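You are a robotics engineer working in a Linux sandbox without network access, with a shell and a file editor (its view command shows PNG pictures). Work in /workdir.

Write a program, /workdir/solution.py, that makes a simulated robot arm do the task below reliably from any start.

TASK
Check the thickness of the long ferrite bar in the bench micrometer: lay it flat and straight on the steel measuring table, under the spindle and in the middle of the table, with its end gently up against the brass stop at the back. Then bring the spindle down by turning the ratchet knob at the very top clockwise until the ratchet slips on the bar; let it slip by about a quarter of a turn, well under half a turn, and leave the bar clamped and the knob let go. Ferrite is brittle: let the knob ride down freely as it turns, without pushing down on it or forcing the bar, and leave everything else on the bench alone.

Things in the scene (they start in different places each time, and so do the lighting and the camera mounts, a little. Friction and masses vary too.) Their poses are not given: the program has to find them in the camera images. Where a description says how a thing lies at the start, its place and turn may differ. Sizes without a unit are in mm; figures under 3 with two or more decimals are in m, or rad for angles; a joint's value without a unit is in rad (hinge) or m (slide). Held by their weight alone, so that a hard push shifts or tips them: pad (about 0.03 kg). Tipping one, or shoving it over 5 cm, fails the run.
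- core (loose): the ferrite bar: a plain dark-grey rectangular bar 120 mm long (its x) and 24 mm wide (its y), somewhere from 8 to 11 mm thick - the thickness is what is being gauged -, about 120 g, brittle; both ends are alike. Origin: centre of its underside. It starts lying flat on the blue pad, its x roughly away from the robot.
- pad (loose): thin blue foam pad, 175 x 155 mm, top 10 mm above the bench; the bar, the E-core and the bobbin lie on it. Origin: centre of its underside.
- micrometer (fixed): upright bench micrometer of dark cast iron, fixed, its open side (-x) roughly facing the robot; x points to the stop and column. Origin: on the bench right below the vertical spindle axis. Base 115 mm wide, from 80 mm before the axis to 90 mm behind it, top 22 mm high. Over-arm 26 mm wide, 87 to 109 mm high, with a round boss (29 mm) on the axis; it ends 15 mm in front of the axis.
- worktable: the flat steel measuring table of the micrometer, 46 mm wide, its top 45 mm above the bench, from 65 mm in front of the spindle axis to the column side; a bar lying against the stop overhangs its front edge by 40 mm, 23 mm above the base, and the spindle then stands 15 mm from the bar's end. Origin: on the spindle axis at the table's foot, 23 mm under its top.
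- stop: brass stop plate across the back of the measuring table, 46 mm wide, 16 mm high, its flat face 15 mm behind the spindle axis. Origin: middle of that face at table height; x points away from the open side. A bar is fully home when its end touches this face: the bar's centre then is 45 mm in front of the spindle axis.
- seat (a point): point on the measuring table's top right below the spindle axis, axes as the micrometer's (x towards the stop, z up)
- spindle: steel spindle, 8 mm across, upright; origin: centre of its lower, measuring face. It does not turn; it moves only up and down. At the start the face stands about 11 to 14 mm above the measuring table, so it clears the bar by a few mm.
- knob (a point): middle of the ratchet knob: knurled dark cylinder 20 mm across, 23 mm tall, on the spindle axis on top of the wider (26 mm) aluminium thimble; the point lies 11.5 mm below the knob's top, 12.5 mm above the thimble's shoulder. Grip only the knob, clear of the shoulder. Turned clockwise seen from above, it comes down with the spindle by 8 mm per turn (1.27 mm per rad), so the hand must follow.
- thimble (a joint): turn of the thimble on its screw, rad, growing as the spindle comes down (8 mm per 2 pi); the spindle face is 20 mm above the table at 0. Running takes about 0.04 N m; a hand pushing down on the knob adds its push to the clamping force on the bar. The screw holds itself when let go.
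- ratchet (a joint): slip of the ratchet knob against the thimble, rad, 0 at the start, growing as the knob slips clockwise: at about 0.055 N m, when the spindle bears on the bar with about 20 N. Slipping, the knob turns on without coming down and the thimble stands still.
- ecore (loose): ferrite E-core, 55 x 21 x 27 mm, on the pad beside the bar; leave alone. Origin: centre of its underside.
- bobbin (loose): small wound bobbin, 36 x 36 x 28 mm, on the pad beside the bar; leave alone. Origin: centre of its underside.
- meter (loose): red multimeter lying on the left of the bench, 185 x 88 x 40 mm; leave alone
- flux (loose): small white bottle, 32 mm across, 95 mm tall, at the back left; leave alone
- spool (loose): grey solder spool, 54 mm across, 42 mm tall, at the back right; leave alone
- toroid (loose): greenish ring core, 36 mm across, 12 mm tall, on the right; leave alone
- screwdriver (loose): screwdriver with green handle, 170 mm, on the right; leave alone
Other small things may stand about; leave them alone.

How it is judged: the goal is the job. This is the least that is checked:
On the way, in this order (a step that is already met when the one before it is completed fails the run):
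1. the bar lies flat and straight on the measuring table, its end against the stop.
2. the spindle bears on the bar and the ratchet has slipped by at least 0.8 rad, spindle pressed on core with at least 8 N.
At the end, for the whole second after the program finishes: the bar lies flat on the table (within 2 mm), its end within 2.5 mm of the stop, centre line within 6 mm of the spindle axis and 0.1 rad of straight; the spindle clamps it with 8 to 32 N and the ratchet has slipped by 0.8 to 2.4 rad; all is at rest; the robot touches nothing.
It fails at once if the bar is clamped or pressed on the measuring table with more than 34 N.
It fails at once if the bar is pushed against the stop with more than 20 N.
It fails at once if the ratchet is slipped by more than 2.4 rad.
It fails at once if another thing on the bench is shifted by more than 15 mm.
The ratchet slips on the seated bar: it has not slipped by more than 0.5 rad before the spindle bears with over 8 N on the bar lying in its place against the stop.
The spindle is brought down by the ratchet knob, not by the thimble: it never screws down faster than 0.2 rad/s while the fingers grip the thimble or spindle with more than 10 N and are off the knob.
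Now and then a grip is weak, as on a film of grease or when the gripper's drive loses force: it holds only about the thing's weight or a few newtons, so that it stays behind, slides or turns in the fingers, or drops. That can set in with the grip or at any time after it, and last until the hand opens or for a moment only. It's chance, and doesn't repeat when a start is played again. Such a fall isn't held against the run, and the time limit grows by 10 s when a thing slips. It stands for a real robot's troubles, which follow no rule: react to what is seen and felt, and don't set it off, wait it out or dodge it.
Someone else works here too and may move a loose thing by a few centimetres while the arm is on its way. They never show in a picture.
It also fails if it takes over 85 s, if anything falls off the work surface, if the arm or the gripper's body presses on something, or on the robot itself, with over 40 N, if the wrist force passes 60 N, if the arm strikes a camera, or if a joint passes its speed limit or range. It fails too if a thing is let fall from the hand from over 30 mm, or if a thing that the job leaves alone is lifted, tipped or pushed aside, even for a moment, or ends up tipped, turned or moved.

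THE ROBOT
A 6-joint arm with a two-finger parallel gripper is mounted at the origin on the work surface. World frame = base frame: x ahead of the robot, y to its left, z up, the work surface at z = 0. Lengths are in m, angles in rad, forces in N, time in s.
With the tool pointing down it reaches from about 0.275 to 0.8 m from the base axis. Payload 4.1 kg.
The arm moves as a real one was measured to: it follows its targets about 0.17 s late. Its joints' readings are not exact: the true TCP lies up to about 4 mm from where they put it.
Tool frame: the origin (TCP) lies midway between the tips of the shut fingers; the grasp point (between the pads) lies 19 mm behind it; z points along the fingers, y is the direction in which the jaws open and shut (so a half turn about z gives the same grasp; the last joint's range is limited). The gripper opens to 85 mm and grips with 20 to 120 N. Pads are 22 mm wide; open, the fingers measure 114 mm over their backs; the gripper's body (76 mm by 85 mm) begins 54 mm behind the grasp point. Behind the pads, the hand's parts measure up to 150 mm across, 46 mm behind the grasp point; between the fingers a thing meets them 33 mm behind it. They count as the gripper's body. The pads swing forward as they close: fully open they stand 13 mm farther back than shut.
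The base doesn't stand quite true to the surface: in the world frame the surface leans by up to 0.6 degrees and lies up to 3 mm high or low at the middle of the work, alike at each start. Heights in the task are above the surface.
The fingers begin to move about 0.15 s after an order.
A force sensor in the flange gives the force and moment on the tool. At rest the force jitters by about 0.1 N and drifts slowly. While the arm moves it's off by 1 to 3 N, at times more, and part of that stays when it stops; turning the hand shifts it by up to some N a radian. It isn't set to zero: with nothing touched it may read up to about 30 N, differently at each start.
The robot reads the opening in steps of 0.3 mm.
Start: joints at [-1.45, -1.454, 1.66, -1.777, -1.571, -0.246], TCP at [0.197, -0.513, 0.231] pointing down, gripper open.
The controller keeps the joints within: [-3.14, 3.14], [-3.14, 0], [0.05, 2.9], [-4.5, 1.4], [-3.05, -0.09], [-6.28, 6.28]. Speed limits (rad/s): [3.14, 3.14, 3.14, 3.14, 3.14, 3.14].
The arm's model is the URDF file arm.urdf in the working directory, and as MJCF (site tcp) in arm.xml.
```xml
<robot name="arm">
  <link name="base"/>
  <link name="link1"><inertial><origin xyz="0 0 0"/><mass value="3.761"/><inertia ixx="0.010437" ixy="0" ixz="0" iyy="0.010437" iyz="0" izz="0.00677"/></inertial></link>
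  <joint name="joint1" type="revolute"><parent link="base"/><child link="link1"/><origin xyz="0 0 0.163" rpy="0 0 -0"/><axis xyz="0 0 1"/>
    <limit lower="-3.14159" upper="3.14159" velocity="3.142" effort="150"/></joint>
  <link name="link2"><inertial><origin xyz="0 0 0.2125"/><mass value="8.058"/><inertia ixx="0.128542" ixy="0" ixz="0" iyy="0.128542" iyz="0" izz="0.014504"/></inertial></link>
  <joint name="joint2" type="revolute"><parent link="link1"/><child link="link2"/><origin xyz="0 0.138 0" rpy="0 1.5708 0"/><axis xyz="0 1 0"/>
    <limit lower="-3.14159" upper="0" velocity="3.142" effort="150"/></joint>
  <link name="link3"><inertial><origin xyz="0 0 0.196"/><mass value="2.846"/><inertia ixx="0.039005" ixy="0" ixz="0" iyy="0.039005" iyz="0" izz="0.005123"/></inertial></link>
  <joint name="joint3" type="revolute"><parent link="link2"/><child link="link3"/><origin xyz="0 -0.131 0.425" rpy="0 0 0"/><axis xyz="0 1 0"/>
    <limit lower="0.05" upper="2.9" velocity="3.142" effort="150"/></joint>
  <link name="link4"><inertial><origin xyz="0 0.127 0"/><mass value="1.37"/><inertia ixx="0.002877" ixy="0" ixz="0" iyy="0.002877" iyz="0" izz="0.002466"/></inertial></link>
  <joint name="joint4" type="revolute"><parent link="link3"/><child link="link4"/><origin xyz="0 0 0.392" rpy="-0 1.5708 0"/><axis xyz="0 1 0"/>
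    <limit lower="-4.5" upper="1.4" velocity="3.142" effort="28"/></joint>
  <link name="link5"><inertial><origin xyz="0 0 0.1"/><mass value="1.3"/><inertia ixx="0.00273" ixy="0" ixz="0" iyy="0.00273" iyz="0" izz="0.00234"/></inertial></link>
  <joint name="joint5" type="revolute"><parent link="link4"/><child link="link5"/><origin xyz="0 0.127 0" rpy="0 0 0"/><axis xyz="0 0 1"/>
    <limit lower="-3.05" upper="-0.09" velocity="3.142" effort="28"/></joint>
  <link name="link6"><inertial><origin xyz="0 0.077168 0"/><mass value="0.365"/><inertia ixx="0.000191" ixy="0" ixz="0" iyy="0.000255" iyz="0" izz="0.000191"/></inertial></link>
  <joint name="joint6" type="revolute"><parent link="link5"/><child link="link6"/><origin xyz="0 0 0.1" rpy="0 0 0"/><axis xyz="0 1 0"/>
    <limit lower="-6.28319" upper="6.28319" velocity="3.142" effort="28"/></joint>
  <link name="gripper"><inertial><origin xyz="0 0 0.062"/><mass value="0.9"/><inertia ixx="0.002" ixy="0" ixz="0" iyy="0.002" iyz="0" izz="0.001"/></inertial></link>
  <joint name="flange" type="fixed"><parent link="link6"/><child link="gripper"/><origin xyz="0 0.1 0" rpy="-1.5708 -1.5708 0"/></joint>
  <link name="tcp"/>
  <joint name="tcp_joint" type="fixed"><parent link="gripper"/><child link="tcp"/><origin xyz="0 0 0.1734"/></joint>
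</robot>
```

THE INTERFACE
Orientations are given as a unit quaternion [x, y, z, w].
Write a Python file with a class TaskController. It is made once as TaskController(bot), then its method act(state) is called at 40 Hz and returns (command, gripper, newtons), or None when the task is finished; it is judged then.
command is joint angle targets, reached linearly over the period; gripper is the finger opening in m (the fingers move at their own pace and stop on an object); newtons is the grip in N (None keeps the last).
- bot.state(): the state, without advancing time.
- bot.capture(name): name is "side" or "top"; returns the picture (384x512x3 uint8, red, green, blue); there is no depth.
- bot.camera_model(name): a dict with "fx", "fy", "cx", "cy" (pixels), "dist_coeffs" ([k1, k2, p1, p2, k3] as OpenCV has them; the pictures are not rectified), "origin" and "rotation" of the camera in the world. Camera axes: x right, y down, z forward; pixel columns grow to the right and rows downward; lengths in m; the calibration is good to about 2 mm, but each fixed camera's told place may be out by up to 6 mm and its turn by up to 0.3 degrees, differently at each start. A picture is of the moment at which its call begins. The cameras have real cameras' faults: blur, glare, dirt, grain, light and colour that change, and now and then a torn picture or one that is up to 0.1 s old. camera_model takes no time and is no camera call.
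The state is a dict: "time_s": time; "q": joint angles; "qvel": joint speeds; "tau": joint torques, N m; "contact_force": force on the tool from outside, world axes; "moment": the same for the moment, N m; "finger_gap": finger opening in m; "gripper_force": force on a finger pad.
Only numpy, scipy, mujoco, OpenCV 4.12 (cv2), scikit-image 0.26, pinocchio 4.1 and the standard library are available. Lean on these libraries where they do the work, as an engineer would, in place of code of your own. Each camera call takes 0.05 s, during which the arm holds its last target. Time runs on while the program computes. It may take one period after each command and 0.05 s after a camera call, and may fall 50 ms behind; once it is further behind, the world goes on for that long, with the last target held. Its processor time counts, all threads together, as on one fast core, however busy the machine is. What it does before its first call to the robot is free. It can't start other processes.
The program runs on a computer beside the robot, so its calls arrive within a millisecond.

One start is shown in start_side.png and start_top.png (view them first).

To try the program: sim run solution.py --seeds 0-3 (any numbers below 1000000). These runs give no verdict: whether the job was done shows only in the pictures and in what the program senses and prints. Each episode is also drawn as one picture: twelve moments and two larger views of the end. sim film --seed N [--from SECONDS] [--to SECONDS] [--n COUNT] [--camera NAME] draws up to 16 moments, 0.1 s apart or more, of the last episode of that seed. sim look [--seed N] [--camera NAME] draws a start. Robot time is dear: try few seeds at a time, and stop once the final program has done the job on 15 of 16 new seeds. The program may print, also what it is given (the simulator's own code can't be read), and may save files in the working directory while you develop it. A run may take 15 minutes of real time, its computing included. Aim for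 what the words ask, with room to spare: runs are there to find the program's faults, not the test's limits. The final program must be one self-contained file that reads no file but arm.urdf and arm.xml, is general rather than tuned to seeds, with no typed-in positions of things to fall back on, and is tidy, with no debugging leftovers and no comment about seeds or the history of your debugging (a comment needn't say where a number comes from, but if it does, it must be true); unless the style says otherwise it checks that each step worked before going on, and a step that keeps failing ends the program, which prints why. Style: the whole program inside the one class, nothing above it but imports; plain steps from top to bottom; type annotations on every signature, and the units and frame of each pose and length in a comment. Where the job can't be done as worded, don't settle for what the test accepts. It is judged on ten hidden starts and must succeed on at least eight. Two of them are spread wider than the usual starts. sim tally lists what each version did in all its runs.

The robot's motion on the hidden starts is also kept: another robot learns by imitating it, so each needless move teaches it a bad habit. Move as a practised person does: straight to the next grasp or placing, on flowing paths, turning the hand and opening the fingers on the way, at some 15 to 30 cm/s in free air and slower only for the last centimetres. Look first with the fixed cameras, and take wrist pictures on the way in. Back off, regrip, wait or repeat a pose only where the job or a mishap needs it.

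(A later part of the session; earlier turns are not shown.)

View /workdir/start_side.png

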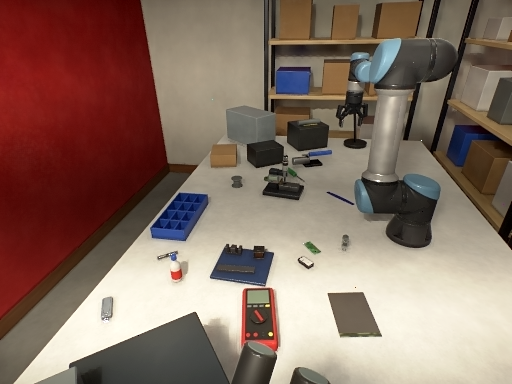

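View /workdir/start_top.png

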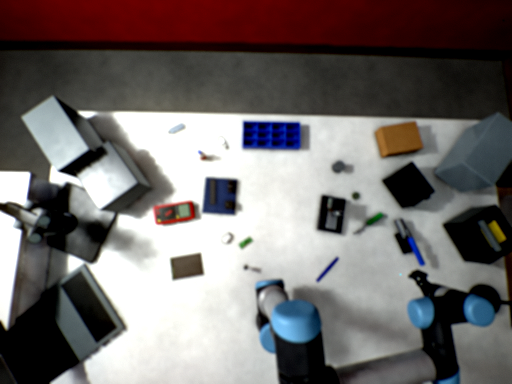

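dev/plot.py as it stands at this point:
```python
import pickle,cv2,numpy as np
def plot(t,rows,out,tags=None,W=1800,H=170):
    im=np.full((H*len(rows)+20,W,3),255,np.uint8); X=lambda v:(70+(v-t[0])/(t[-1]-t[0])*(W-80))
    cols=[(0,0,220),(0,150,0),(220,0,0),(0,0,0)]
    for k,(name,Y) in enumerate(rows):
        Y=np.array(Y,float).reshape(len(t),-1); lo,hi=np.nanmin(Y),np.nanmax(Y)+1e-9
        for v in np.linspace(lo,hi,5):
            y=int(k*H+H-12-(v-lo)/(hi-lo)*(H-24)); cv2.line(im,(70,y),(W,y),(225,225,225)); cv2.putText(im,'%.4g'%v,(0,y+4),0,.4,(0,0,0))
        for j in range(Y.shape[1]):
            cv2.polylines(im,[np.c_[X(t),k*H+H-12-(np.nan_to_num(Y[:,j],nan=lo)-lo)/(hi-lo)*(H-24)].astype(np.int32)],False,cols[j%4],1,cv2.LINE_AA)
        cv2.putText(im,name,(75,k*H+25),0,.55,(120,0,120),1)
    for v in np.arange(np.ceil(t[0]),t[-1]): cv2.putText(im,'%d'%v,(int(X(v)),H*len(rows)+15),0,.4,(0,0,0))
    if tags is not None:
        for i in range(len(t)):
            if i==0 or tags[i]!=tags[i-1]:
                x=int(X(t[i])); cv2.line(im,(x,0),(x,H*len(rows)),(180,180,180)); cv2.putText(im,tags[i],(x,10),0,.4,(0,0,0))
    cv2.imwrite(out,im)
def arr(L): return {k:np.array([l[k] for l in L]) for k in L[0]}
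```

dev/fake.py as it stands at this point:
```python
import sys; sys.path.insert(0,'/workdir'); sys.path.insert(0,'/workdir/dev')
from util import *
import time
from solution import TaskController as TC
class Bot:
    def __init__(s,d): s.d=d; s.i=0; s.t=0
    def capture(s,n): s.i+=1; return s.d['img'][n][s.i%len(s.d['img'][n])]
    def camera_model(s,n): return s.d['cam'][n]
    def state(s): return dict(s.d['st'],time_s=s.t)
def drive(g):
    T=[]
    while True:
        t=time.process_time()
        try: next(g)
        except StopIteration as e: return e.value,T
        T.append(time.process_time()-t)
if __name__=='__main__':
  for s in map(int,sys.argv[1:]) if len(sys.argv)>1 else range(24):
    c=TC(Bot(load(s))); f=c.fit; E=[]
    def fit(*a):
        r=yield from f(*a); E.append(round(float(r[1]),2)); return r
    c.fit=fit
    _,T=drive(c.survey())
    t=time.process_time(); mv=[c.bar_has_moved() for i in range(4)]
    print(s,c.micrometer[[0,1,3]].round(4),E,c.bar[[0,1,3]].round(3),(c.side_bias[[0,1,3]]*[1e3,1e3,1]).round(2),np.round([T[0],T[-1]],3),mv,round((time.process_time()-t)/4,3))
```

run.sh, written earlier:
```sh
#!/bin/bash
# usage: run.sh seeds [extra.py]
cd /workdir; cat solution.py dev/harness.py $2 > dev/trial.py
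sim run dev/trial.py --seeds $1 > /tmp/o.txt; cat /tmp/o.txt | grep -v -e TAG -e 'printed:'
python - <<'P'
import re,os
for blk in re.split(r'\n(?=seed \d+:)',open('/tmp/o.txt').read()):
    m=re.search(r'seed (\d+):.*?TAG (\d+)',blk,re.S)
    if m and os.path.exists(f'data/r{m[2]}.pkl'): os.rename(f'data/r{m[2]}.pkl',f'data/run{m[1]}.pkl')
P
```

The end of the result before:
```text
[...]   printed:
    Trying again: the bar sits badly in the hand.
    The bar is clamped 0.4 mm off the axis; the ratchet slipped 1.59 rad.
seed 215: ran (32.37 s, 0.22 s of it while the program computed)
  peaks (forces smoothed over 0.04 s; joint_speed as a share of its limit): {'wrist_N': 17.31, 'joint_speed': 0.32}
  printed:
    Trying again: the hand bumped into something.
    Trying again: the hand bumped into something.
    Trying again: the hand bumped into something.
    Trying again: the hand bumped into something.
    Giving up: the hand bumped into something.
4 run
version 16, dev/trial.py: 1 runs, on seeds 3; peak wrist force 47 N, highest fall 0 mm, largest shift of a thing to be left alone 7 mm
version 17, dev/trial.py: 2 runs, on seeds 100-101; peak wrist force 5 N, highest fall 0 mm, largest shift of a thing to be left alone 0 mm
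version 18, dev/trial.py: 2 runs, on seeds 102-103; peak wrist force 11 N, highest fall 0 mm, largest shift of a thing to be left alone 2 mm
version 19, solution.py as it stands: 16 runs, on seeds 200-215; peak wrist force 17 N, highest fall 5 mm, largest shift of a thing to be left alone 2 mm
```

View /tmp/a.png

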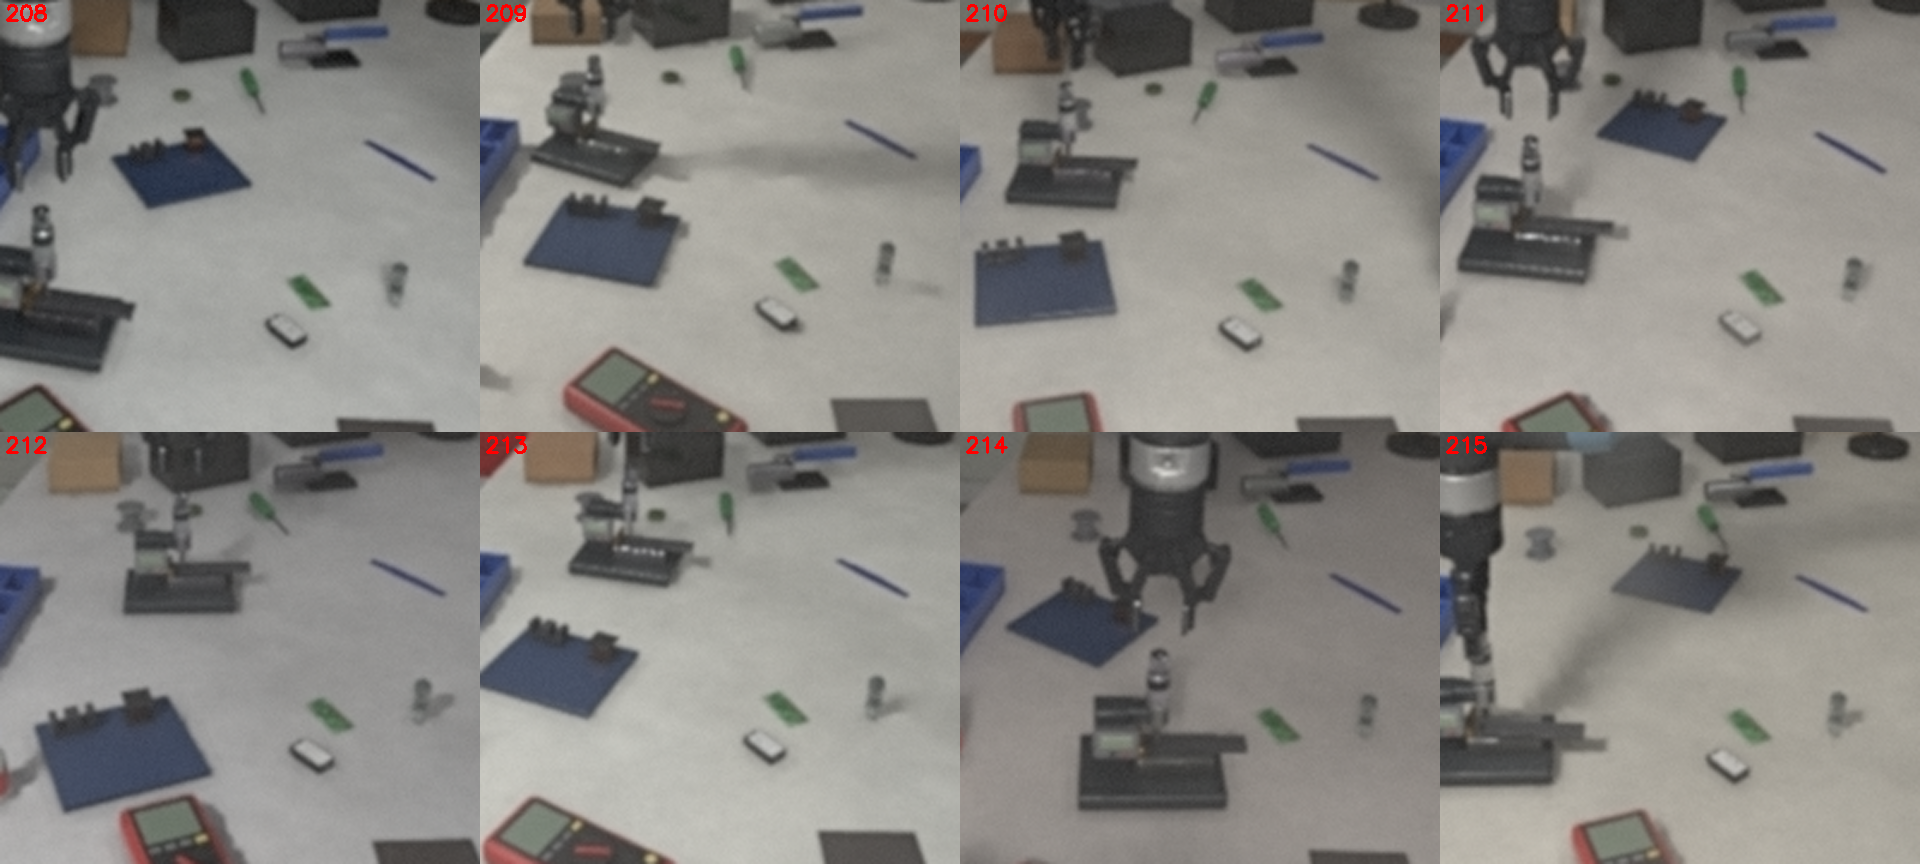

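```bash
cd /workdir && sim film --seed 215 --from 7 --to 16 --n 16 --camera side; sim film --seed 214 --from 4 --to 20 --n 16 --camera side; ls -t pics | head -4
```

```bash
cd /workdir && f=$(ls -t pics/film_*_215.png | head -1); cp $f /tmp/b.png
```

View /tmp/b.png

```text
picture: /workdir/pics/part_4_215.png
picture: /workdir/pics/part_5_214.png
part_5_214.png
part_4_215.png
film_83_215.png
film_83_214.png
```

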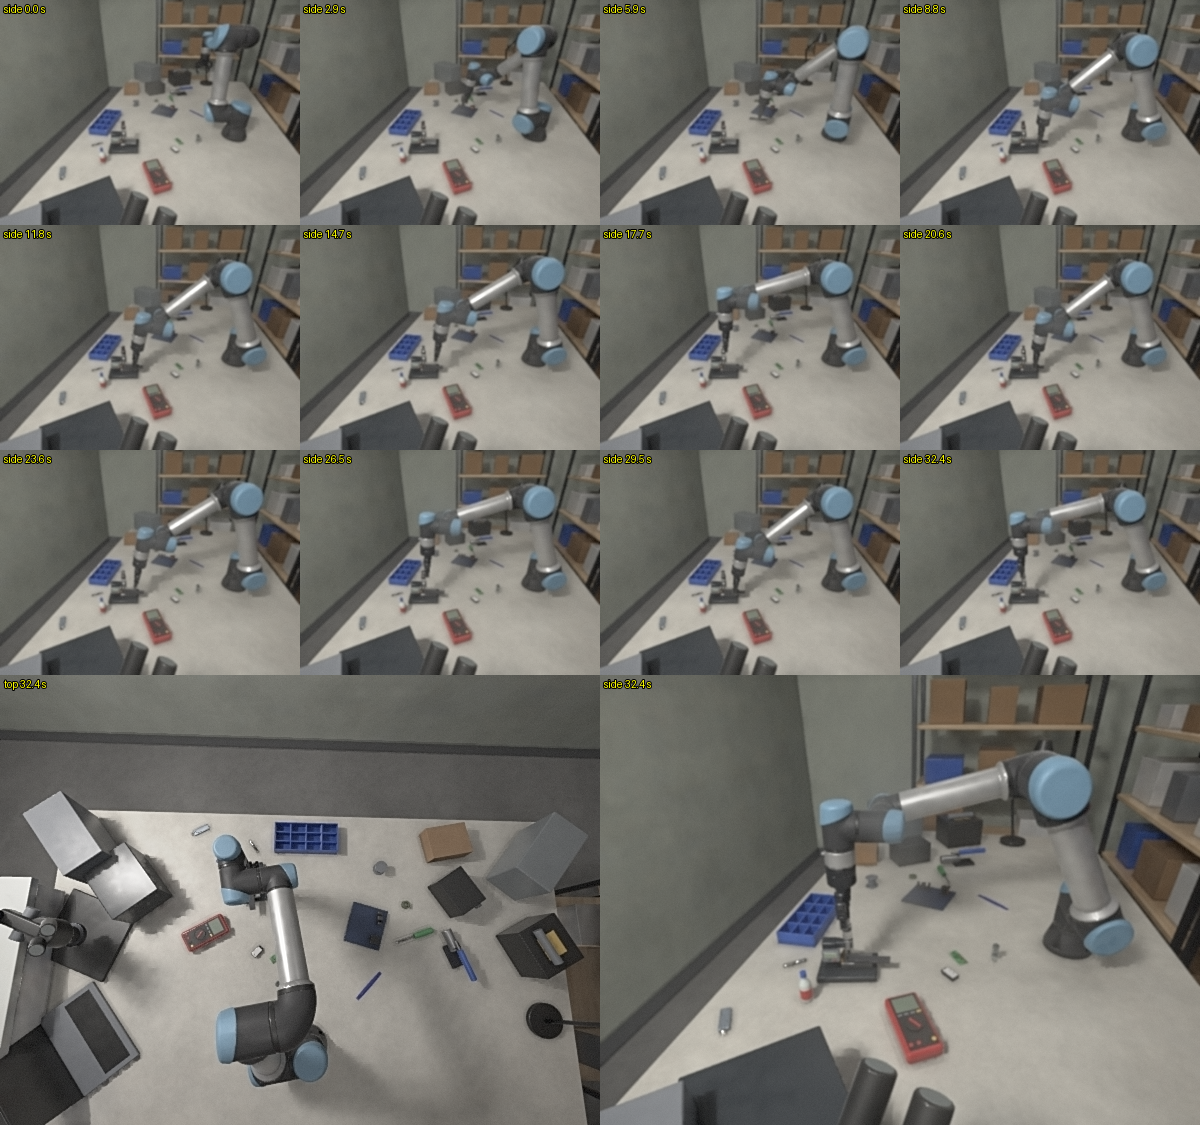

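```bash
cd /workdir && cp solution.py dev/v19.py && dev/run.sh 215; python - <<'P'
import sys; sys.path.insert(0,'/workdir/dev')
from plot import *
np.set_printoptions(suppress=True,linewidth=220,precision=4)
D=pickle.load(open(f'/workdir/data/run215.pkl','rb')); A=arr(D['log'])
for e in D['ev'][:14]: print('  ',e[0],round(e[1],2),e[2]['hand'],e[2]['in_hand'],e[2]['micrometer'][:4],e[2]['shift'])
k=np.nonzero(A['tag']=='grip_knob')[0]; i=k[np.nonzero(np.diff(np.r_[k,1e9])>1)[0][0]]
for k in range(i-14,i+14): print(round(A['time_s'][k],2),A['tag'][k],A['p'][k].round(4),round(A['finger_gap'][k],4),round(A['gripper_force'][k],1),A['contact_force'][k].round(1),A['moment'][k].round(2))
P
python dev/summ.py 215
```

```text
seed 215: ran (34.09 s, 0.24 s of it while the program computed)
  peaks (forces smoothed over 0.04 s; joint_speed as a share of its limit): {'wrist_N': 16.26, 'joint_speed': 0.32}
    Trying again: the bar slipped in the fingers.
    Trying again: the hand bumped into something.
    Trying again: the hand bumped into something.
    Trying again: the hand bumped into something.
    Giving up: the hand bumped into something.
seed 215 drawn, picture: /workdir/pics/film_84_215.png
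1 run
   measure_micrometer 0.0 [ 0.1972 -0.5134  0.2313 -1.204   0.0001] [0. 0. 0.] [0. 0. 0. 0.] [0. 0. 0.]
   pick_bar 0.89 [ 0.1972 -0.5134  0.2314 -1.204   0.0001] [ 0.01    0.     -0.0022] [0.6538 0.2526 0.     0.2178] [0. 0. 0.]
   close_on_bar 4.22 [ 0.4784 -0.1954  0.0043 -0.3395  0.2   ] [ 0.01    0.     -0.0022] [0.6538 0.2526 0.     0.2178] [0. 0. 0.]
   lay_bar 4.59 [ 0.4785 -0.1955  0.009  -0.3395  0.2005] [ 0.01    0.     -0.0022] [ 0.6538  0.2526 -0.003   0.2178] [0. 0. 0.]
   recover 5.07 [ 0.4755 -0.1883  0.0477 -0.3285  0.2001] [ 0.01    0.     -0.0022] [ 0.6538  0.2526 -0.003   0.2178] [0. 0. 0.]
   let_go 5.37 [ 0.4695 -0.1494  0.066  -0.2652  0.2004] [ 0.01    0.     -0.0022] [ 0.6538  0.2526 -0.003   0.2178] [0. 0. 0.]
   find_bar_below_hand 5.79 [ 0.4687 -0.1419  0.0673 -0.2526  0.2   ] [ 0.01    0.     -0.0022] [ 0.6538  0.2526 -0.003   0.2178] [0. 0. 0.]
   pick_bar 6.42 [ 0.4748 -0.1822  0.087  -0.3184  0.2002] [ 0.01    0.     -0.0022] [ 0.6538  0.2526 -0.003   0.2178] [0. 0. 0.]
   close_on_bar 10.47 [ 0.4793 -0.1795  0.0041 -0.3984  0.2002] [ 0.01    0.     -0.0022] [ 0.6538  0.2526 -0.003   0.2178] [0. 0. 0.]
   lay_bar 10.84 [ 0.4795 -0.1796  0.0088 -0.3985  0.2006] [ 0.01    0.     -0.0022] [ 0.6538  0.2526 -0.0032  0.2178] [0. 0. 0.]
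   measure_held_bar 13.14 [0.5034 0.2139 0.0641 0.2165 0.1997] [ 0.01    0.     -0.0022] [ 0.6538  0.2526 -0.0032  0.2178] [0. 0. 0.]
   lay_bar 13.84 [0.5239 0.2239 0.0611 0.2178 0.1996] [ 0.0099  0.     -0.0022] [ 0.6486  0.2593 -0.0032  0.2178] [ 0.0038 -0.0029  0.0064]
   push_bar_home 14.97 [0.567  0.2411 0.0456 0.2178 0.1998] [ 0.0099  0.     -0.0022] [ 0.6479  0.2612 -0.0017  0.2178] [ 0.0038 -0.0029  0.0064]
   let_go 18.09 [0.596  0.2497 0.0459 0.2178 0.1994] [ 0.0099  0.     -0.0022] [ 0.6479  0.2612 -0.0017  0.2178] [ 0.0038 -0.0029  0.0064]
19.19 grip_knob [0.5875 0.2479 0.1445 0.218  0.1639] 0.0439 0.0 [-6.4 -5.2  0.7] [-0.17  0.49 -0.04]
19.22 grip_knob [0.5893 0.2483 0.148  0.2179 0.1554] 0.0439 0.0 [-5.6 -5.4  1.6] [-0.16  0.46 -0.03]
19.24 grip_knob [0.5914 0.2488 0.1512 0.2179 0.146 ] 0.0439 0.0 [-6.  -4.9  2.1] [-0.15  0.42 -0.04]
19.27 grip_knob [0.5939 0.2493 0.154  0.2179 0.1357] 0.0439 0.0 [-6.6 -4.6  1.4] [-0.15  0.39 -0.04]
19.29 grip_knob [0.5967 0.2499 0.1564 0.2179 0.1248] 0.0439 0.0 [-6.1 -4.   1.5] [-0.13  0.35 -0.04]
19.32 grip_knob [0.5998 0.2506 0.1583 0.2179 0.1135] 0.0439 0.0 [-5.7 -3.9  1.9] [-0.12  0.31 -0.04]
19.34 grip_knob [0.6031 0.2513 0.1598 0.2178 0.102 ] 0.0439 0.0 [-5.5 -4.4  1.4] [-0.12  0.27 -0.03]
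19.37 grip_knob [0.6065 0.252  0.161  0.2178 0.0906] 0.0439 0.0 [-5.1 -4.1  1.4] [-0.12  0.23 -0.04]
19.39 grip_knob [0.61   0.2528 0.1618 0.2178 0.0795] 0.0439 0.0 [-4.9 -4.3  1.2] [-0.1   0.18 -0.03]
19.42 grip_knob [0.6135 0.2535 0.1625 0.2177 0.069 ] 0.0439 0.0 [-5.1 -4.4  1. ] [-0.09  0.15 -0.04]
19.44 grip_knob [0.6169 0.2543 0.1629 0.2177 0.0591] 0.0439 0.0 [-4.5 -4.5  1.5] [-0.1   0.12 -0.04]
19.47 grip_knob [0.6203 0.255  0.1632 0.2177 0.0501] 0.0439 0.0 [-4.3 -4.   1.7] [-0.09  0.1  -0.04]
19.49 grip_knob [0.6235 0.2557 0.1632 0.2177 0.0419] 0.0439 0.0 [-4.2 -4.7  0.9] [-0.09  0.07 -0.03]
19.52 grip_knob [0.6266 0.2564 0.1632 0.2177 0.0346] 0.0439 0.0 [-4.5 -4.5  0.6] [-0.09  0.05 -0.04]
19.54 grip_knob [0.6293 0.257  0.1631 0.2176 0.0279] 0.0439 3.3 [-12.8  -8.    3.9] [-0.89  2.16 -0.25]
19.57 recover [0.6318 0.2573 0.1629 0.2175 0.0214] 0.0439 6.5 [-17.3 -13.7  13.5] [-2.81  3.05 -0.46]
19.59 recover [0.6343 0.2574 0.163  0.2172 0.017 ] 0.0439 6.7 [-13.6 -17.3  13.1] [-3.79  2.22 -0.48]
19.62 recover [0.6367 0.2575 0.1632 0.2168 0.0144] 0.0439 5.5 [ -6.3 -15.8  11. ] [-3.36  0.65 -0.36]
19.64 recover [0.6379 0.2575 0.1632 0.2165 0.0142] 0.0439 4.7 [ -4.6 -14.7   9.9] [-2.95  0.33 -0.28]
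19.67 recover [0.6378 0.2574 0.1631 0.2163 0.0147] 0.0439 4.6 [ -5.  -13.9  10.2] [-2.8   0.15 -0.23]
19.69 recover [0.6371 0.2572 0.1631 0.2163 0.0159] 0.0439 4.6 [ -2.  -12.8   8.1] [-2.53 -0.71 -0.15]
19.72 recover [0.6364 0.257  0.1632 0.2164 0.0174] 0.0439 4.5 [  0.9 -11.9   4.2] [-2.23 -1.42 -0.08]
19.74 recover [0.6356 0.2569 0.1632 0.2165 0.0185] 0.0439 4.5 [  1.  -12.2   2.1] [-2.18 -1.39 -0.09]
19.77 recover [0.6349 0.2568 0.1631 0.2165 0.0192] 0.0439 4.4 [  0.4 -12.8   1.7] [-2.18 -1.34 -0.1 ]
19.79 recover [0.6343 0.2567 0.1631 0.2164 0.0197] 0.0439 4.4 [  0.1 -12.4   1.3] [-2.14 -1.24 -0.11]
19.82 recover [0.6338 0.2566 0.1631 0.2165 0.0202] 0.0439 4.3 [ -0.2 -12.    0.7] [-2.1  -1.14 -0.1 ]
19.84 recover [0.6334 0.2565 0.163  0.2165 0.0204] 0.0439 4.1 [ -0.7 -12.1   0.5] [-2.05 -1.03 -0.12]
19.87 take_bar_on_table [0.6331 0.2565 0.163  0.2165 0.0208] 0.0439 4.0 [ -0.8 -11.8   0.7] [-2.03 -0.95 -0.12]
 215 padz   4.3 pk  8.5 | land dz  1.4 pk 4.1 slideFz -0.3 stop  4.3 short -1.8 s  9.9 sag  0.0 ...IndexError('index 0 is out of  T 32.8
```

```bash
cd /workdir && cat dev/held.py dev/replay.py
```

```text
from fake import *
np.set_printoptions(suppress=True,linewidth=200,precision=2)
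def replay(s,draw=True):
    D=pickle.load(open(f'/workdir/data/run{s}.pkl','rb')); P=D['pics']
    d=dict(cam=D['cam'],st=P[0][1],img={n:[p[2] for p in P[:8] if p[0]==n] for n in('side','top')})
    c=TC(Bot(d)); drive(c.survey())
    ev=[e for e in D['ev'] if e[0] in('measure_held_bar','fit_held_bar')][0]; c.in_hand=ev[2]['in_hand'].copy(); c.micrometer[2]=ev[2]['micrometer'][2]
    views=[(p[1],p[2]) for p in P if 0<=p[1]['time_s']-ev[1]<.2][:3]
    f=c.fit; T=[]; R=[]
    def fit(pic,back,outline,*a):
        r=yield from f(pic,back,outline,*a); R.append(np.r_[r[0]*1e3,r[1]])
        Q=outline(r[0]); lo=np.floor(Q[2:4].reshape(-1,2).mean(0)).astype(int)-[28,32]; Z=10
        cr=pic[lo[1]:lo[1]+46,lo[0]:lo[0]+56]; cr=cv2.cvtColor((255*(cr/cr.max())**.6).astype(np.uint8),cv2.COLOR_GRAY2BGR); cr=cv2.resize(cr,None,fx=Z,fy=Z,interpolation=cv2.INTER_CUBIC); raw=cr.copy()
        for q in Q.reshape(-1,4,2): cv2.polylines(cr,[np.int32(((q-lo+.5)*Z-.5)*16)],True,(0,0,255),1,cv2.LINE_AA,4)
        cv2.putText(cr,str(s),(5,20),0,.7,(255,0,0),2); T.append((raw,cr)); return r
    c.fit=fit
    try: drive(c.measure_held_bar(views))
    except c.Mishap as e: print(e)
    return D,c,R,T
if __name__=='__main__':
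    I=[]
    for s in sys.argv[1:]:
        D,c,R,T=replay(s); print(s); print(np.array(R)); I.append(np.hstack([T[0][0],T[0][1],T[2][1]]))
    cv2.imwrite('/tmp/a.png',np.vstack(I))
from fake import *
from multiprocessing import Pool
np.set_printoptions(suppress=True,linewidth=200,precision=2)
def one(s,mod=None):
    D=pickle.load(open(f'/workdir/data/run{s}.pkl','rb')); P=D['pics']; L=D['log']
    d=dict(cam=D['cam'],st=P[0][1],img={n:[p[2] for p in P[:8] if p[0]==n] for n in('side','top')})
    c=TC(Bot(d))
    if mod: mod(c)
    drive(c.survey())
    E=D['ev']; push=[e for e in E if e[0]=='push_bar_home'][0]; ev=[e for e in E if e[0] in('measure_held_bar','fit_held_bar') and e[1]<push[1]][-1]
    c.in_hand=ev[2]['in_hand'].copy(); c.micrometer[2]=ev[2]['micrometer'][2]
    views=[(p[1],p[2]) for p in P if 0<=p[1]['time_s']-ev[1]<.2][:3]
    f=c.fit; R=[]
    def fit(*a):
        r=yield from f(*a); R.append(np.r_[r[0]*1e3,r[1]]); return r
    c.fit=fit
    pitch,T=drive(c.measure_held_bar(views))
    c.place_micrometer(push[2]['hand'][2]+c.in_hand[2]+min(pitch+.01,0)*.06)
    K=np.array([l['p'] for l in L if l['tag'] in('screw_down','slip_ratchet','clamp_bar')]); th=K[:,3]-K[0,3]
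    co=np.linalg.lstsq(np.c_[np.ones(len(K)),np.exp(1j*th)],K[:,0]+1j*K[:,1],rcond=None)[0][0]
    return np.r_[s,c.micrometer[:2],c.local(c.micrometer,np.r_[co.real,co.imag,0])[0]*1e3,c.local(c.micrometer,K[0,:3])[1]*1e3,np.median(R,0),np.ptp(R,axis=0)[1],max(T)*1e3]
if __name__=='__main__':
    with Pool(4) as p: R=np.array(p.map(one,map(int,sys.argv[1:])))
    R=R[np.argsort(R[:,2])]; print('seed x y  ex ey  right down slide thick pitch expl ptp ms'); print(R); print(R[:,3:5].mean(0),R[:,3:5].std(0))
```

```bash
cd /workdir && python dev/held.py 215 100 && cat > dev/mic.py <<'P'
from fake import *
np.set_printoptions(suppress=True,linewidth=200,precision=4)
I=[]
for s in sys.argv[1:]:
    D=pickle.load(open(f'/workdir/data/run{s}.pkl','rb')); P=D['pics']
    c=TC(Bot(dict(cam=D['cam'],st=P[0][1],img={n:[p[2] for p in P[:8] if p[0]==n] for n in('side','top')}))); f=c.fit
    def fit(pic,back,outline,w,starts,*a):
        r=yield from f(pic,back,outline,w,starts,*a); print(s,starts,r)
        Q=outline(r[0]); lo=np.floor(Q.reshape(-1,2).mean(0)).astype(int)-[35,38]; Z=8
        cr=pic[lo[1]:lo[1]+70,lo[0]:lo[0]+80]; cr=cv2.cvtColor((255*(cr/cr.max())**.6).astype(np.uint8),cv2.COLOR_GRAY2BGR); cr=cv2.resize(cr,None,fx=Z,fy=Z,interpolation=cv2.INTER_CUBIC); raw=cr.copy()
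        for q in Q.reshape(-1,4,2): cv2.polylines(cr,[np.int32(((q-lo+.5)*Z-.5)*16)],True,(0,0,255),1,cv2.LINE_AA,4)
        m=np.r_[r[0][:2],0,r[0][2],0]; lo=c.project('top',m[None,:3])[0].astype(int)-[40,35]; t=c.first_look['top'][lo[1]:lo[1]+70,lo[0]:lo[0]+80,::-1]; t=cv2.resize((255*(t/255).clip(0,1)**.5).astype(np.uint8),None,fx=Z,fy=Z,interpolation=cv2.INTER_CUBIC)
        for b in (c.BASE,c.TABLE):
            q=c.project('top',np.array([c.at(m,b[i],b[j],b[5])[:3] for i,j in((0,2),(1,2),(1,3),(0,3))])); cv2.polylines(t,[np.int32(((q-lo+.5)*Z-.5)*16)],True,(0,0,255),1,cv2.LINE_AA,4)
        I.append(np.hstack([raw,cr,t])); return r
    c.fit=fit; drive(c.survey())
cv2.imwrite('/tmp/b.png',np.vstack(I))
P
python dev/mic.py 215 100
```

View /tmp/a.png

View /tmp/b.png

```text
215
[[ -3.08  -7.55  -0.02   3.4  -14.02   0.93]
 [ -3.18  -7.3   -0.07   3.83  -2.39   0.92]
 [ -3.34  -6.77  -0.31   5.13 -10.09   0.92]]
100
[[ -3.53   1.71   3.26   0.22 -33.99   0.96]
 [ -3.66   1.65   3.4    0.4  -30.51   0.96]
 [ -3.54   1.64   3.48   0.26 -28.19   0.95]]
215 [array([0.654, 0.248, 0.31 ])] (array([0.6538, 0.2526, 0.2177]), np.float64(0.9437275704809236))
100 [array([ 0.534,  0.188, -0.31 ])] (array([ 0.5334,  0.1919, -0.2623]), np.float64(0.9586090531820287))
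```

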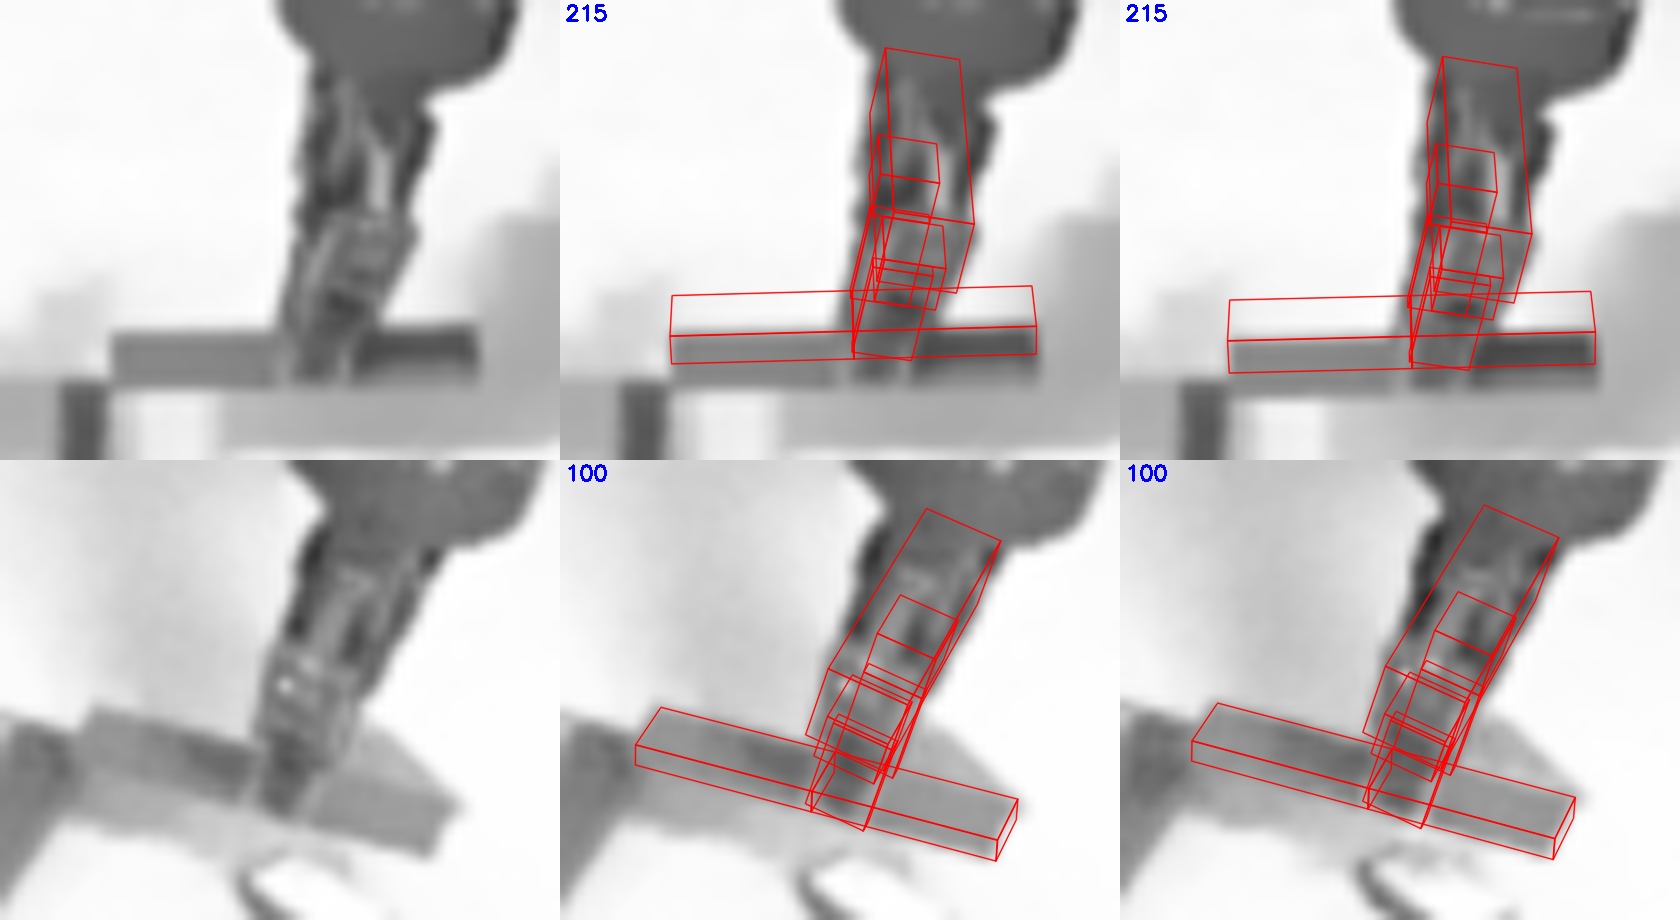

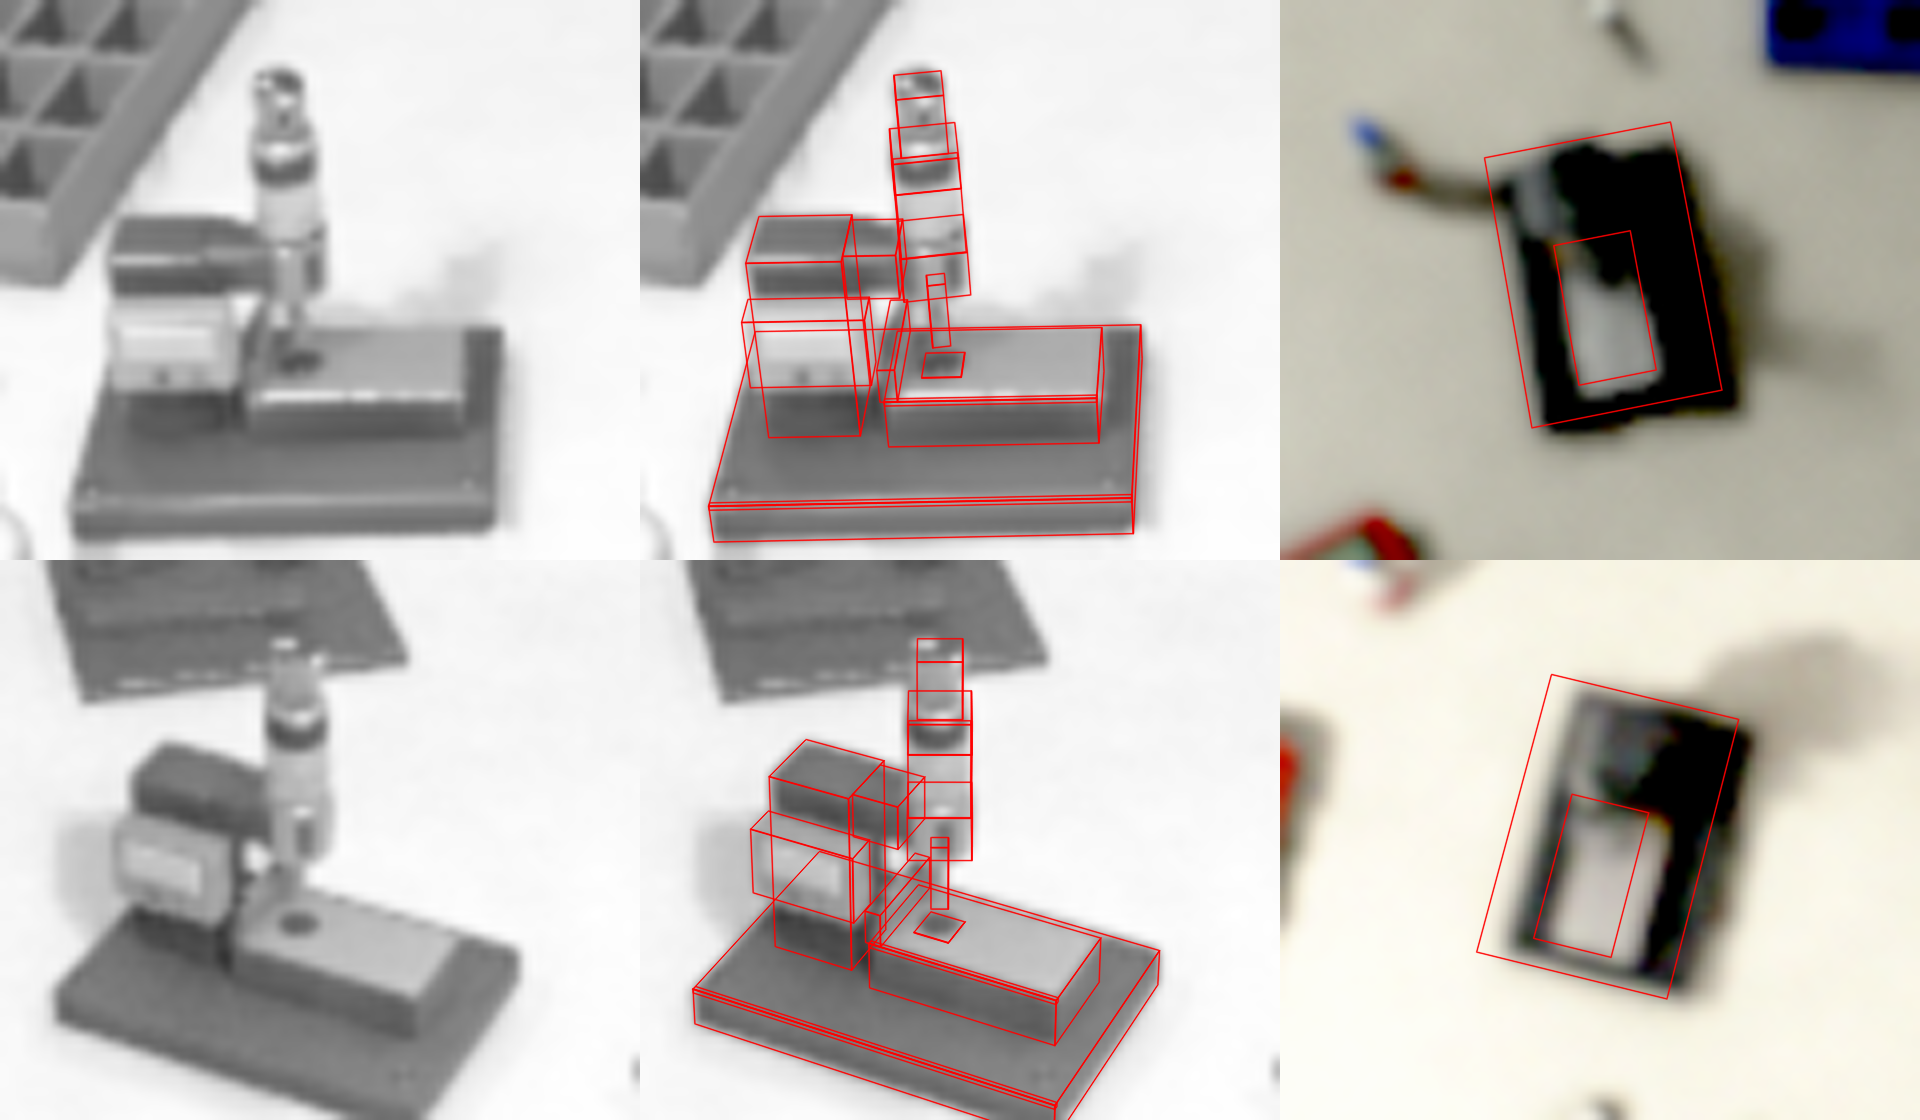

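```bash
cd /workdir && python dev/replay.py 1 2 4 5 6 7 8 9 10 11 12 13 14 15 16 17 18 19 20 21 22 100 101 102 103; cp pics/part_5_214.png /tmp/b.png
```

View /tmp/b.png

```text
seed x y  ex ey  right down slide thick pitch expl ptp ms
[[ 103.      0.53   -0.26   -1.07    0.02    2.48    1.09   -1.47    0.77  -16.16    0.97    0.37  347.3 ]
 [ 101.      0.64   -0.25   -0.83    0.06    0.08   -5.42   -3.1     0.    -16.32    0.98    0.06  308.57]
 [  12.      0.52   -0.25   -1.64   -3.29   -4.02   -2.94    0.27   -0.46   -7.98    0.98    0.05  951.19]
 [  18.      0.58   -0.22   -0.27   -1.27   -0.37    5.41    0.25   -0.12   -4.24    0.98    0.26  928.85]
 [  13.      0.59   -0.22   -0.26   -2.5     2.49   -2.32    0.98    0.05   -7.58    0.99    0.12  912.26]
 [   5.      0.64   -0.2     1.04   -1.82   -0.49   -0.72    0.97   -0.99   -0.32    0.98    0.16  907.31]
 [  16.      0.65   -0.19   -1.85   -0.18   -3.92   -6.6     7.41   -0.41  -11.56    0.97    0.08  988.74]
 [  20.      0.54   -0.18   -1.39   -0.13   -4.68   -4.45   -0.58    0.41  -14.84    0.98    0.15  969.7 ]
 [  19.      0.57   -0.15   -1.81   -0.59   -6.48   -2.65   -6.76    0.22  -12.13    0.98    0.02  988.35]
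 [   7.      0.54   -0.12   -2.33    0.67   -2.57   -0.37    4.4     0.83  -16.03    0.98    0.13 1009.53]
 [  22.      0.56   -0.11   -0.78    0.07    1.27   -1.19    3.62    0.11  -28.13    0.96    0.19  990.65]
 [   1.      0.62   -0.1    -0.16   -1.41    0.86   -0.6     4.63   -0.17  -10.3     0.98    0.12 1014.85]
 [   9.      0.66   -0.1     0.7    -0.86   -5.54    8.71   -0.8    -0.3    -6.15    0.98    0.15 1002.27]
 [  14.      0.66   -0.09   -0.71   -1.13   -3.52   -2.72    1.89   -0.44    7.34    0.98    0.24  965.19]
 [  21.      0.63    0.13   -0.19    1.36    3.45    4.44    5.35    0.33  -17.54    0.97    0.1  1174.23]
 [   2.      0.63    0.14   -1.55    0.33   -9.15    3.93    0.7     0.65   -7.64    0.97    0.08 1153.63]
 [ 102.      0.53    0.18   -0.81    0.8    -1.34   -5.24   -6.91    0.53  -16.58    0.97    0.1  1126.71]
 [ 100.      0.53    0.19   -0.1     0.84   -3.54    1.65    3.4     0.26  -30.51    0.96    0.07 1238.44]
 [  11.      0.66    0.19   -0.45    0.01   -6.34   -3.53    1.75    0.27  -21.1     0.97    0.44 1192.24]
 [   6.      0.48    0.2    -1.69    1.29   -0.38    0.71   -3.66    0.65  -17.32    0.98    0.05 1164.84]
 [  10.      0.56    0.21   -0.76    0.23   -1.26    5.79    2.06    0.97   -7.8     0.98    0.34 1129.7 ]
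 [   8.      0.59    0.21    0.01    0.05    2.21   -5.98   -2.1     0.54  -20.1     0.99    0.19 1143.05]
 [  17.      0.61    0.23   -0.52   -0.18   -0.81   -3.96    4.33   -0.02   -3.09    0.97    0.37 1073.69]
 [   4.      0.63    0.25    1.28   -0.35   -2.48    2.53   -0.33    0.52   -7.32    0.97    0.31 1324.2 ]
 [  15.      0.57    0.27   -0.56    1.43    1.13    4.65    3.85    0.74    6.44    0.96    0.35 1090.46]]
[-0.67 -0.26] [0.88 1.14]
```

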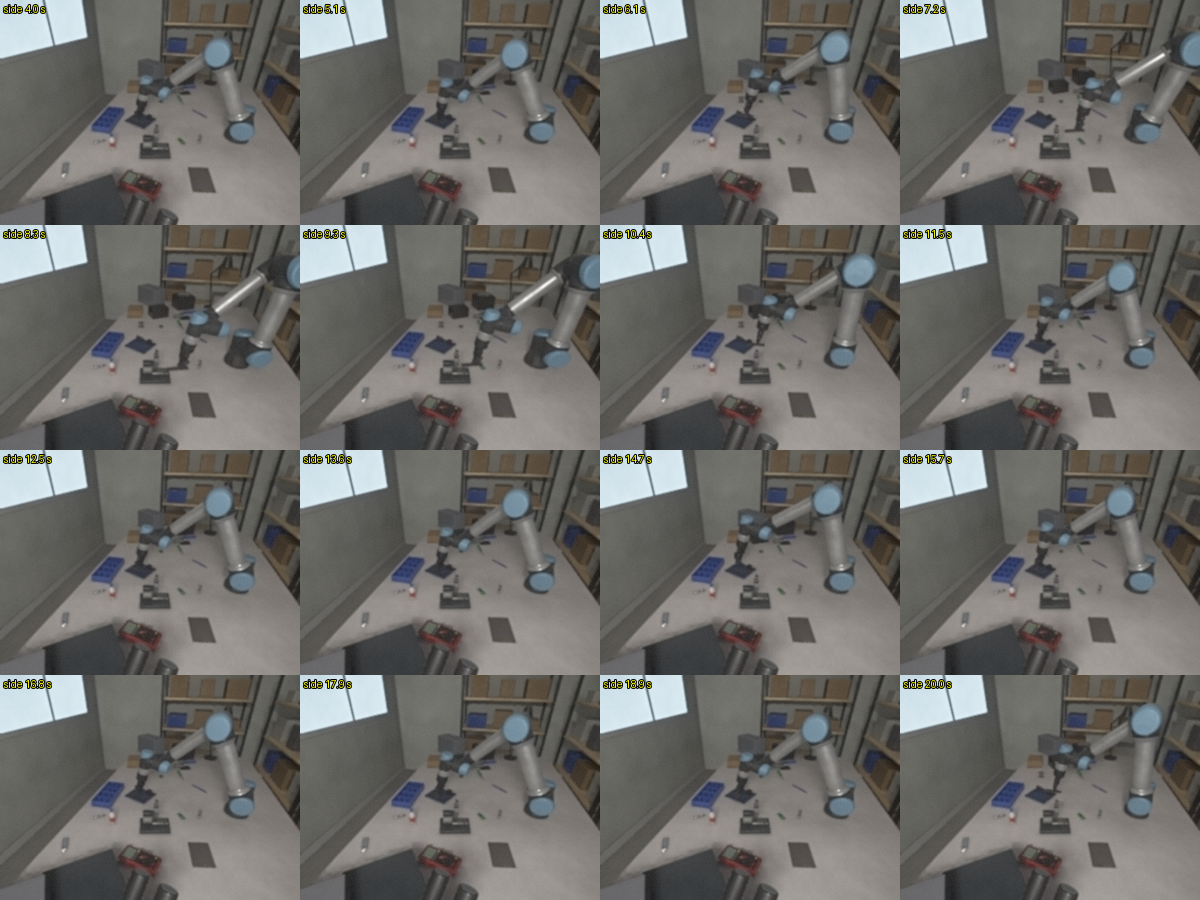

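```bash
cd /workdir && nproc && cat > dev/stress.py <<'P'
import os; os.environ['OMP_NUM_THREADS']=os.environ['OPENBLAS_NUM_THREADS']='1'
from fake import *
from multiprocessing import Pool
np.set_printoptions(suppress=True,linewidth=200,precision=1)
def one(s):
    D=pickle.load(open(f'/workdir/data/run{s}.pkl','rb')); P=D['pics']
    d=dict(cam=D['cam'],st=P[0][1],img={n:[p[2] for p in P[:8] if p[0]==n] for n in('side','top')})
    c=TC(Bot(d)); drive(c.survey()); out=[]; tm=0; o0=c.cameras['side']['origin'].copy(); ax=c.cameras['side']['axes']
    for ev in [e for e in D['ev'] if e[0] in('measure_held_bar','fit_held_bar')]:
        views=[(p[1],p[2]) for p in P if 0<=p[1]['time_s']-ev[1]<.2][:3]
        if len(views)<3: continue
        rng=np.random.default_rng(s); R=[]
        for k in range(12):
            dx=rng.uniform(-1,1,3)*[.005,.004,.008]*(k>0); c.cameras['side']['origin']=np.float32(o0+ax[:,:2]@dx[:2]); c.in_hand=ev[2]['in_hand'].copy()+[dx[2],0,0]
            f=TC.fit; E=[]
            def fit(*a):
                r=yield from f(c,*a); E.append((r[1],r[0][3])); return r
            c.fit=fit; c.shift=np.full(3,np.nan); ok=1
            try: p,T=drive(c.measure_held_bar(views[k%3:]+views[:k%3])); tm=max(tm,np.sum(T))
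            except c.Mishap as e: ok=0
            R.append(np.r_[(c.shift@ax[:,:2]-dx[:2])*1e3,c.in_hand[0]*1e3,np.median(E,0)*[100,1e3],ok])
        R=np.array(R); out.append((s,R,tm))
    return out
if __name__=='__main__':
    with Pool(4) as p: O=sum(p.map(one,[1,2]+list(range(4,23))+[100,101,102,103,215]+list(map(int,sys.argv[1:]))),[])
    bad=0
    for s,R,tm in O:
        b=R[np.nanargmax(R[:,3])]; k=~(np.abs(R[:,:3]-b[:3]).max(1)<2); bad+=k.sum()
        print(s,b,'%.2fs'%tm,'bad',k.sum(),R[k][:2].tolist() and R[k][:2].round(1).tolist())
    print('bad',bad,'of',12*len(O))
P
time python dev/stress.py
```

```text
4
1 [ 0.8 -0.6  9.6 98.4 -0.2  1. ] 0.10s bad 0 []
2 [-9.5  3.8  5.3 96.8  0.7  1. ] 0.17s bad 2 [[-3.2, 5.7, 10.9, 88.7, 0.8, 1.0], [-5.7, 4.9, 8.5, 92.7, 0.7, 1.0]]
4 [-2.5  2.5  4.6 96.7  0.5  1. ] 0.11s bad 0 []
5 [-0.5 -0.7  5.9 98.2 -1.   1. ] 0.10s bad 0 []
6 [-0.4  0.7  1.3 97.9  0.6  1. ] 0.11s bad 0 []
7 [-2.6 -0.3  9.4 97.8  0.8  1. ] 0.11s bad 0 []
8 [ 2.4 -6.   3.1 99.   0.5  1. ] 0.11s bad 0 []
9 [-5.5  8.7  6.2 97.5 -0.3  1. ] 0.11s bad 0 []
10 [-1.3  5.8  9.1 98.1  1.   1. ] 0.12s bad 0 []
11 [-6.3 -3.5  8.8 97.6  0.3  1. ] 0.12s bad 0 []
12 [-4.  -2.9  7.3 97.9 -0.5  1. ] 0.09s bad 3 [[-2.6, -7.3, 7.1, 95.7, 3.1, 1.0], [-2.6, -7.3, 7.1, 95.7, 3.1, 1.0]]
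13 [ 2.5 -2.3  8.  98.6  0.   1. ] 0.10s bad 0 []
14 [-3.5 -2.7  8.9 98.2 -0.4  1. ] 0.10s bad 0 []
15 [ 1.1  4.7 10.9 96.4  0.8  1. ] 0.13s bad 0 []
15 [ 1.   4.3 15.8 97.3  0.7  1. ] 0.13s bad 0 []
16 [-3.9 -6.6 14.4 96.8 -0.4  1. ] 0.09s bad 0 []
17 [-0.8 -3.9 11.4 97.2 -0.   1. ] 0.12s bad 0 []
18 [-0.4  5.4  7.3 98.  -0.1  1. ] 0.10s bad 0 []
19 [-6.5 -2.7 -1.8 98.4  0.2  1. ] 0.10s bad 0 []
20 [-4.7 -4.5  7.1 98.6  0.4  1. ] 0.10s bad 0 []
20 [-4.7 -4.4  6.4 98.4  0.4  1. ] 0.10s bad 0 []
21 [ 3.5  4.4 12.4 96.6  0.3  1. ] 0.11s bad 0 []
21 [ 3.9  4.5 10.3 96.6  0.7  1. ] 0.11s bad 0 []
22 [ 1.3 -1.2 10.6 96.4  0.1  1. ] 0.10s bad 0 []
100 [-3.7  1.7 10.8 95.8  0.3  1. ] 0.11s bad 0 []
101 [ 0.1 -5.4  3.9 98.3  0.   1. ] 0.10s bad 0 []
102 [ nan  nan -3.8 97.1 -0.   0. ] 0.00s bad 12 [[nan, nan, -3.8, 97.1, -0.0, 0.0], [nan, nan, -3.8, 97.1, -0.0, 0.0]]
102 [-1.3 -5.2 -1.9 97.4  0.5  1. ] 0.10s bad 0 []
103 [ 2.6  1.1  5.7 96.6  0.8  1. ] 0.10s bad 0 []
215 [-7.2  2.4  6.2 96.7  0.4  1. ] 0.10s bad 4 [[-3.2, -7.3, 9.9, 92.2, 3.8, 1.0], [-3.2, -7.2, 9.9, 92.2, 3.9, 1.0]]
bad 21 of 360

real	0m12.776s
user	0m44.760s
sys	0m1.491s
```

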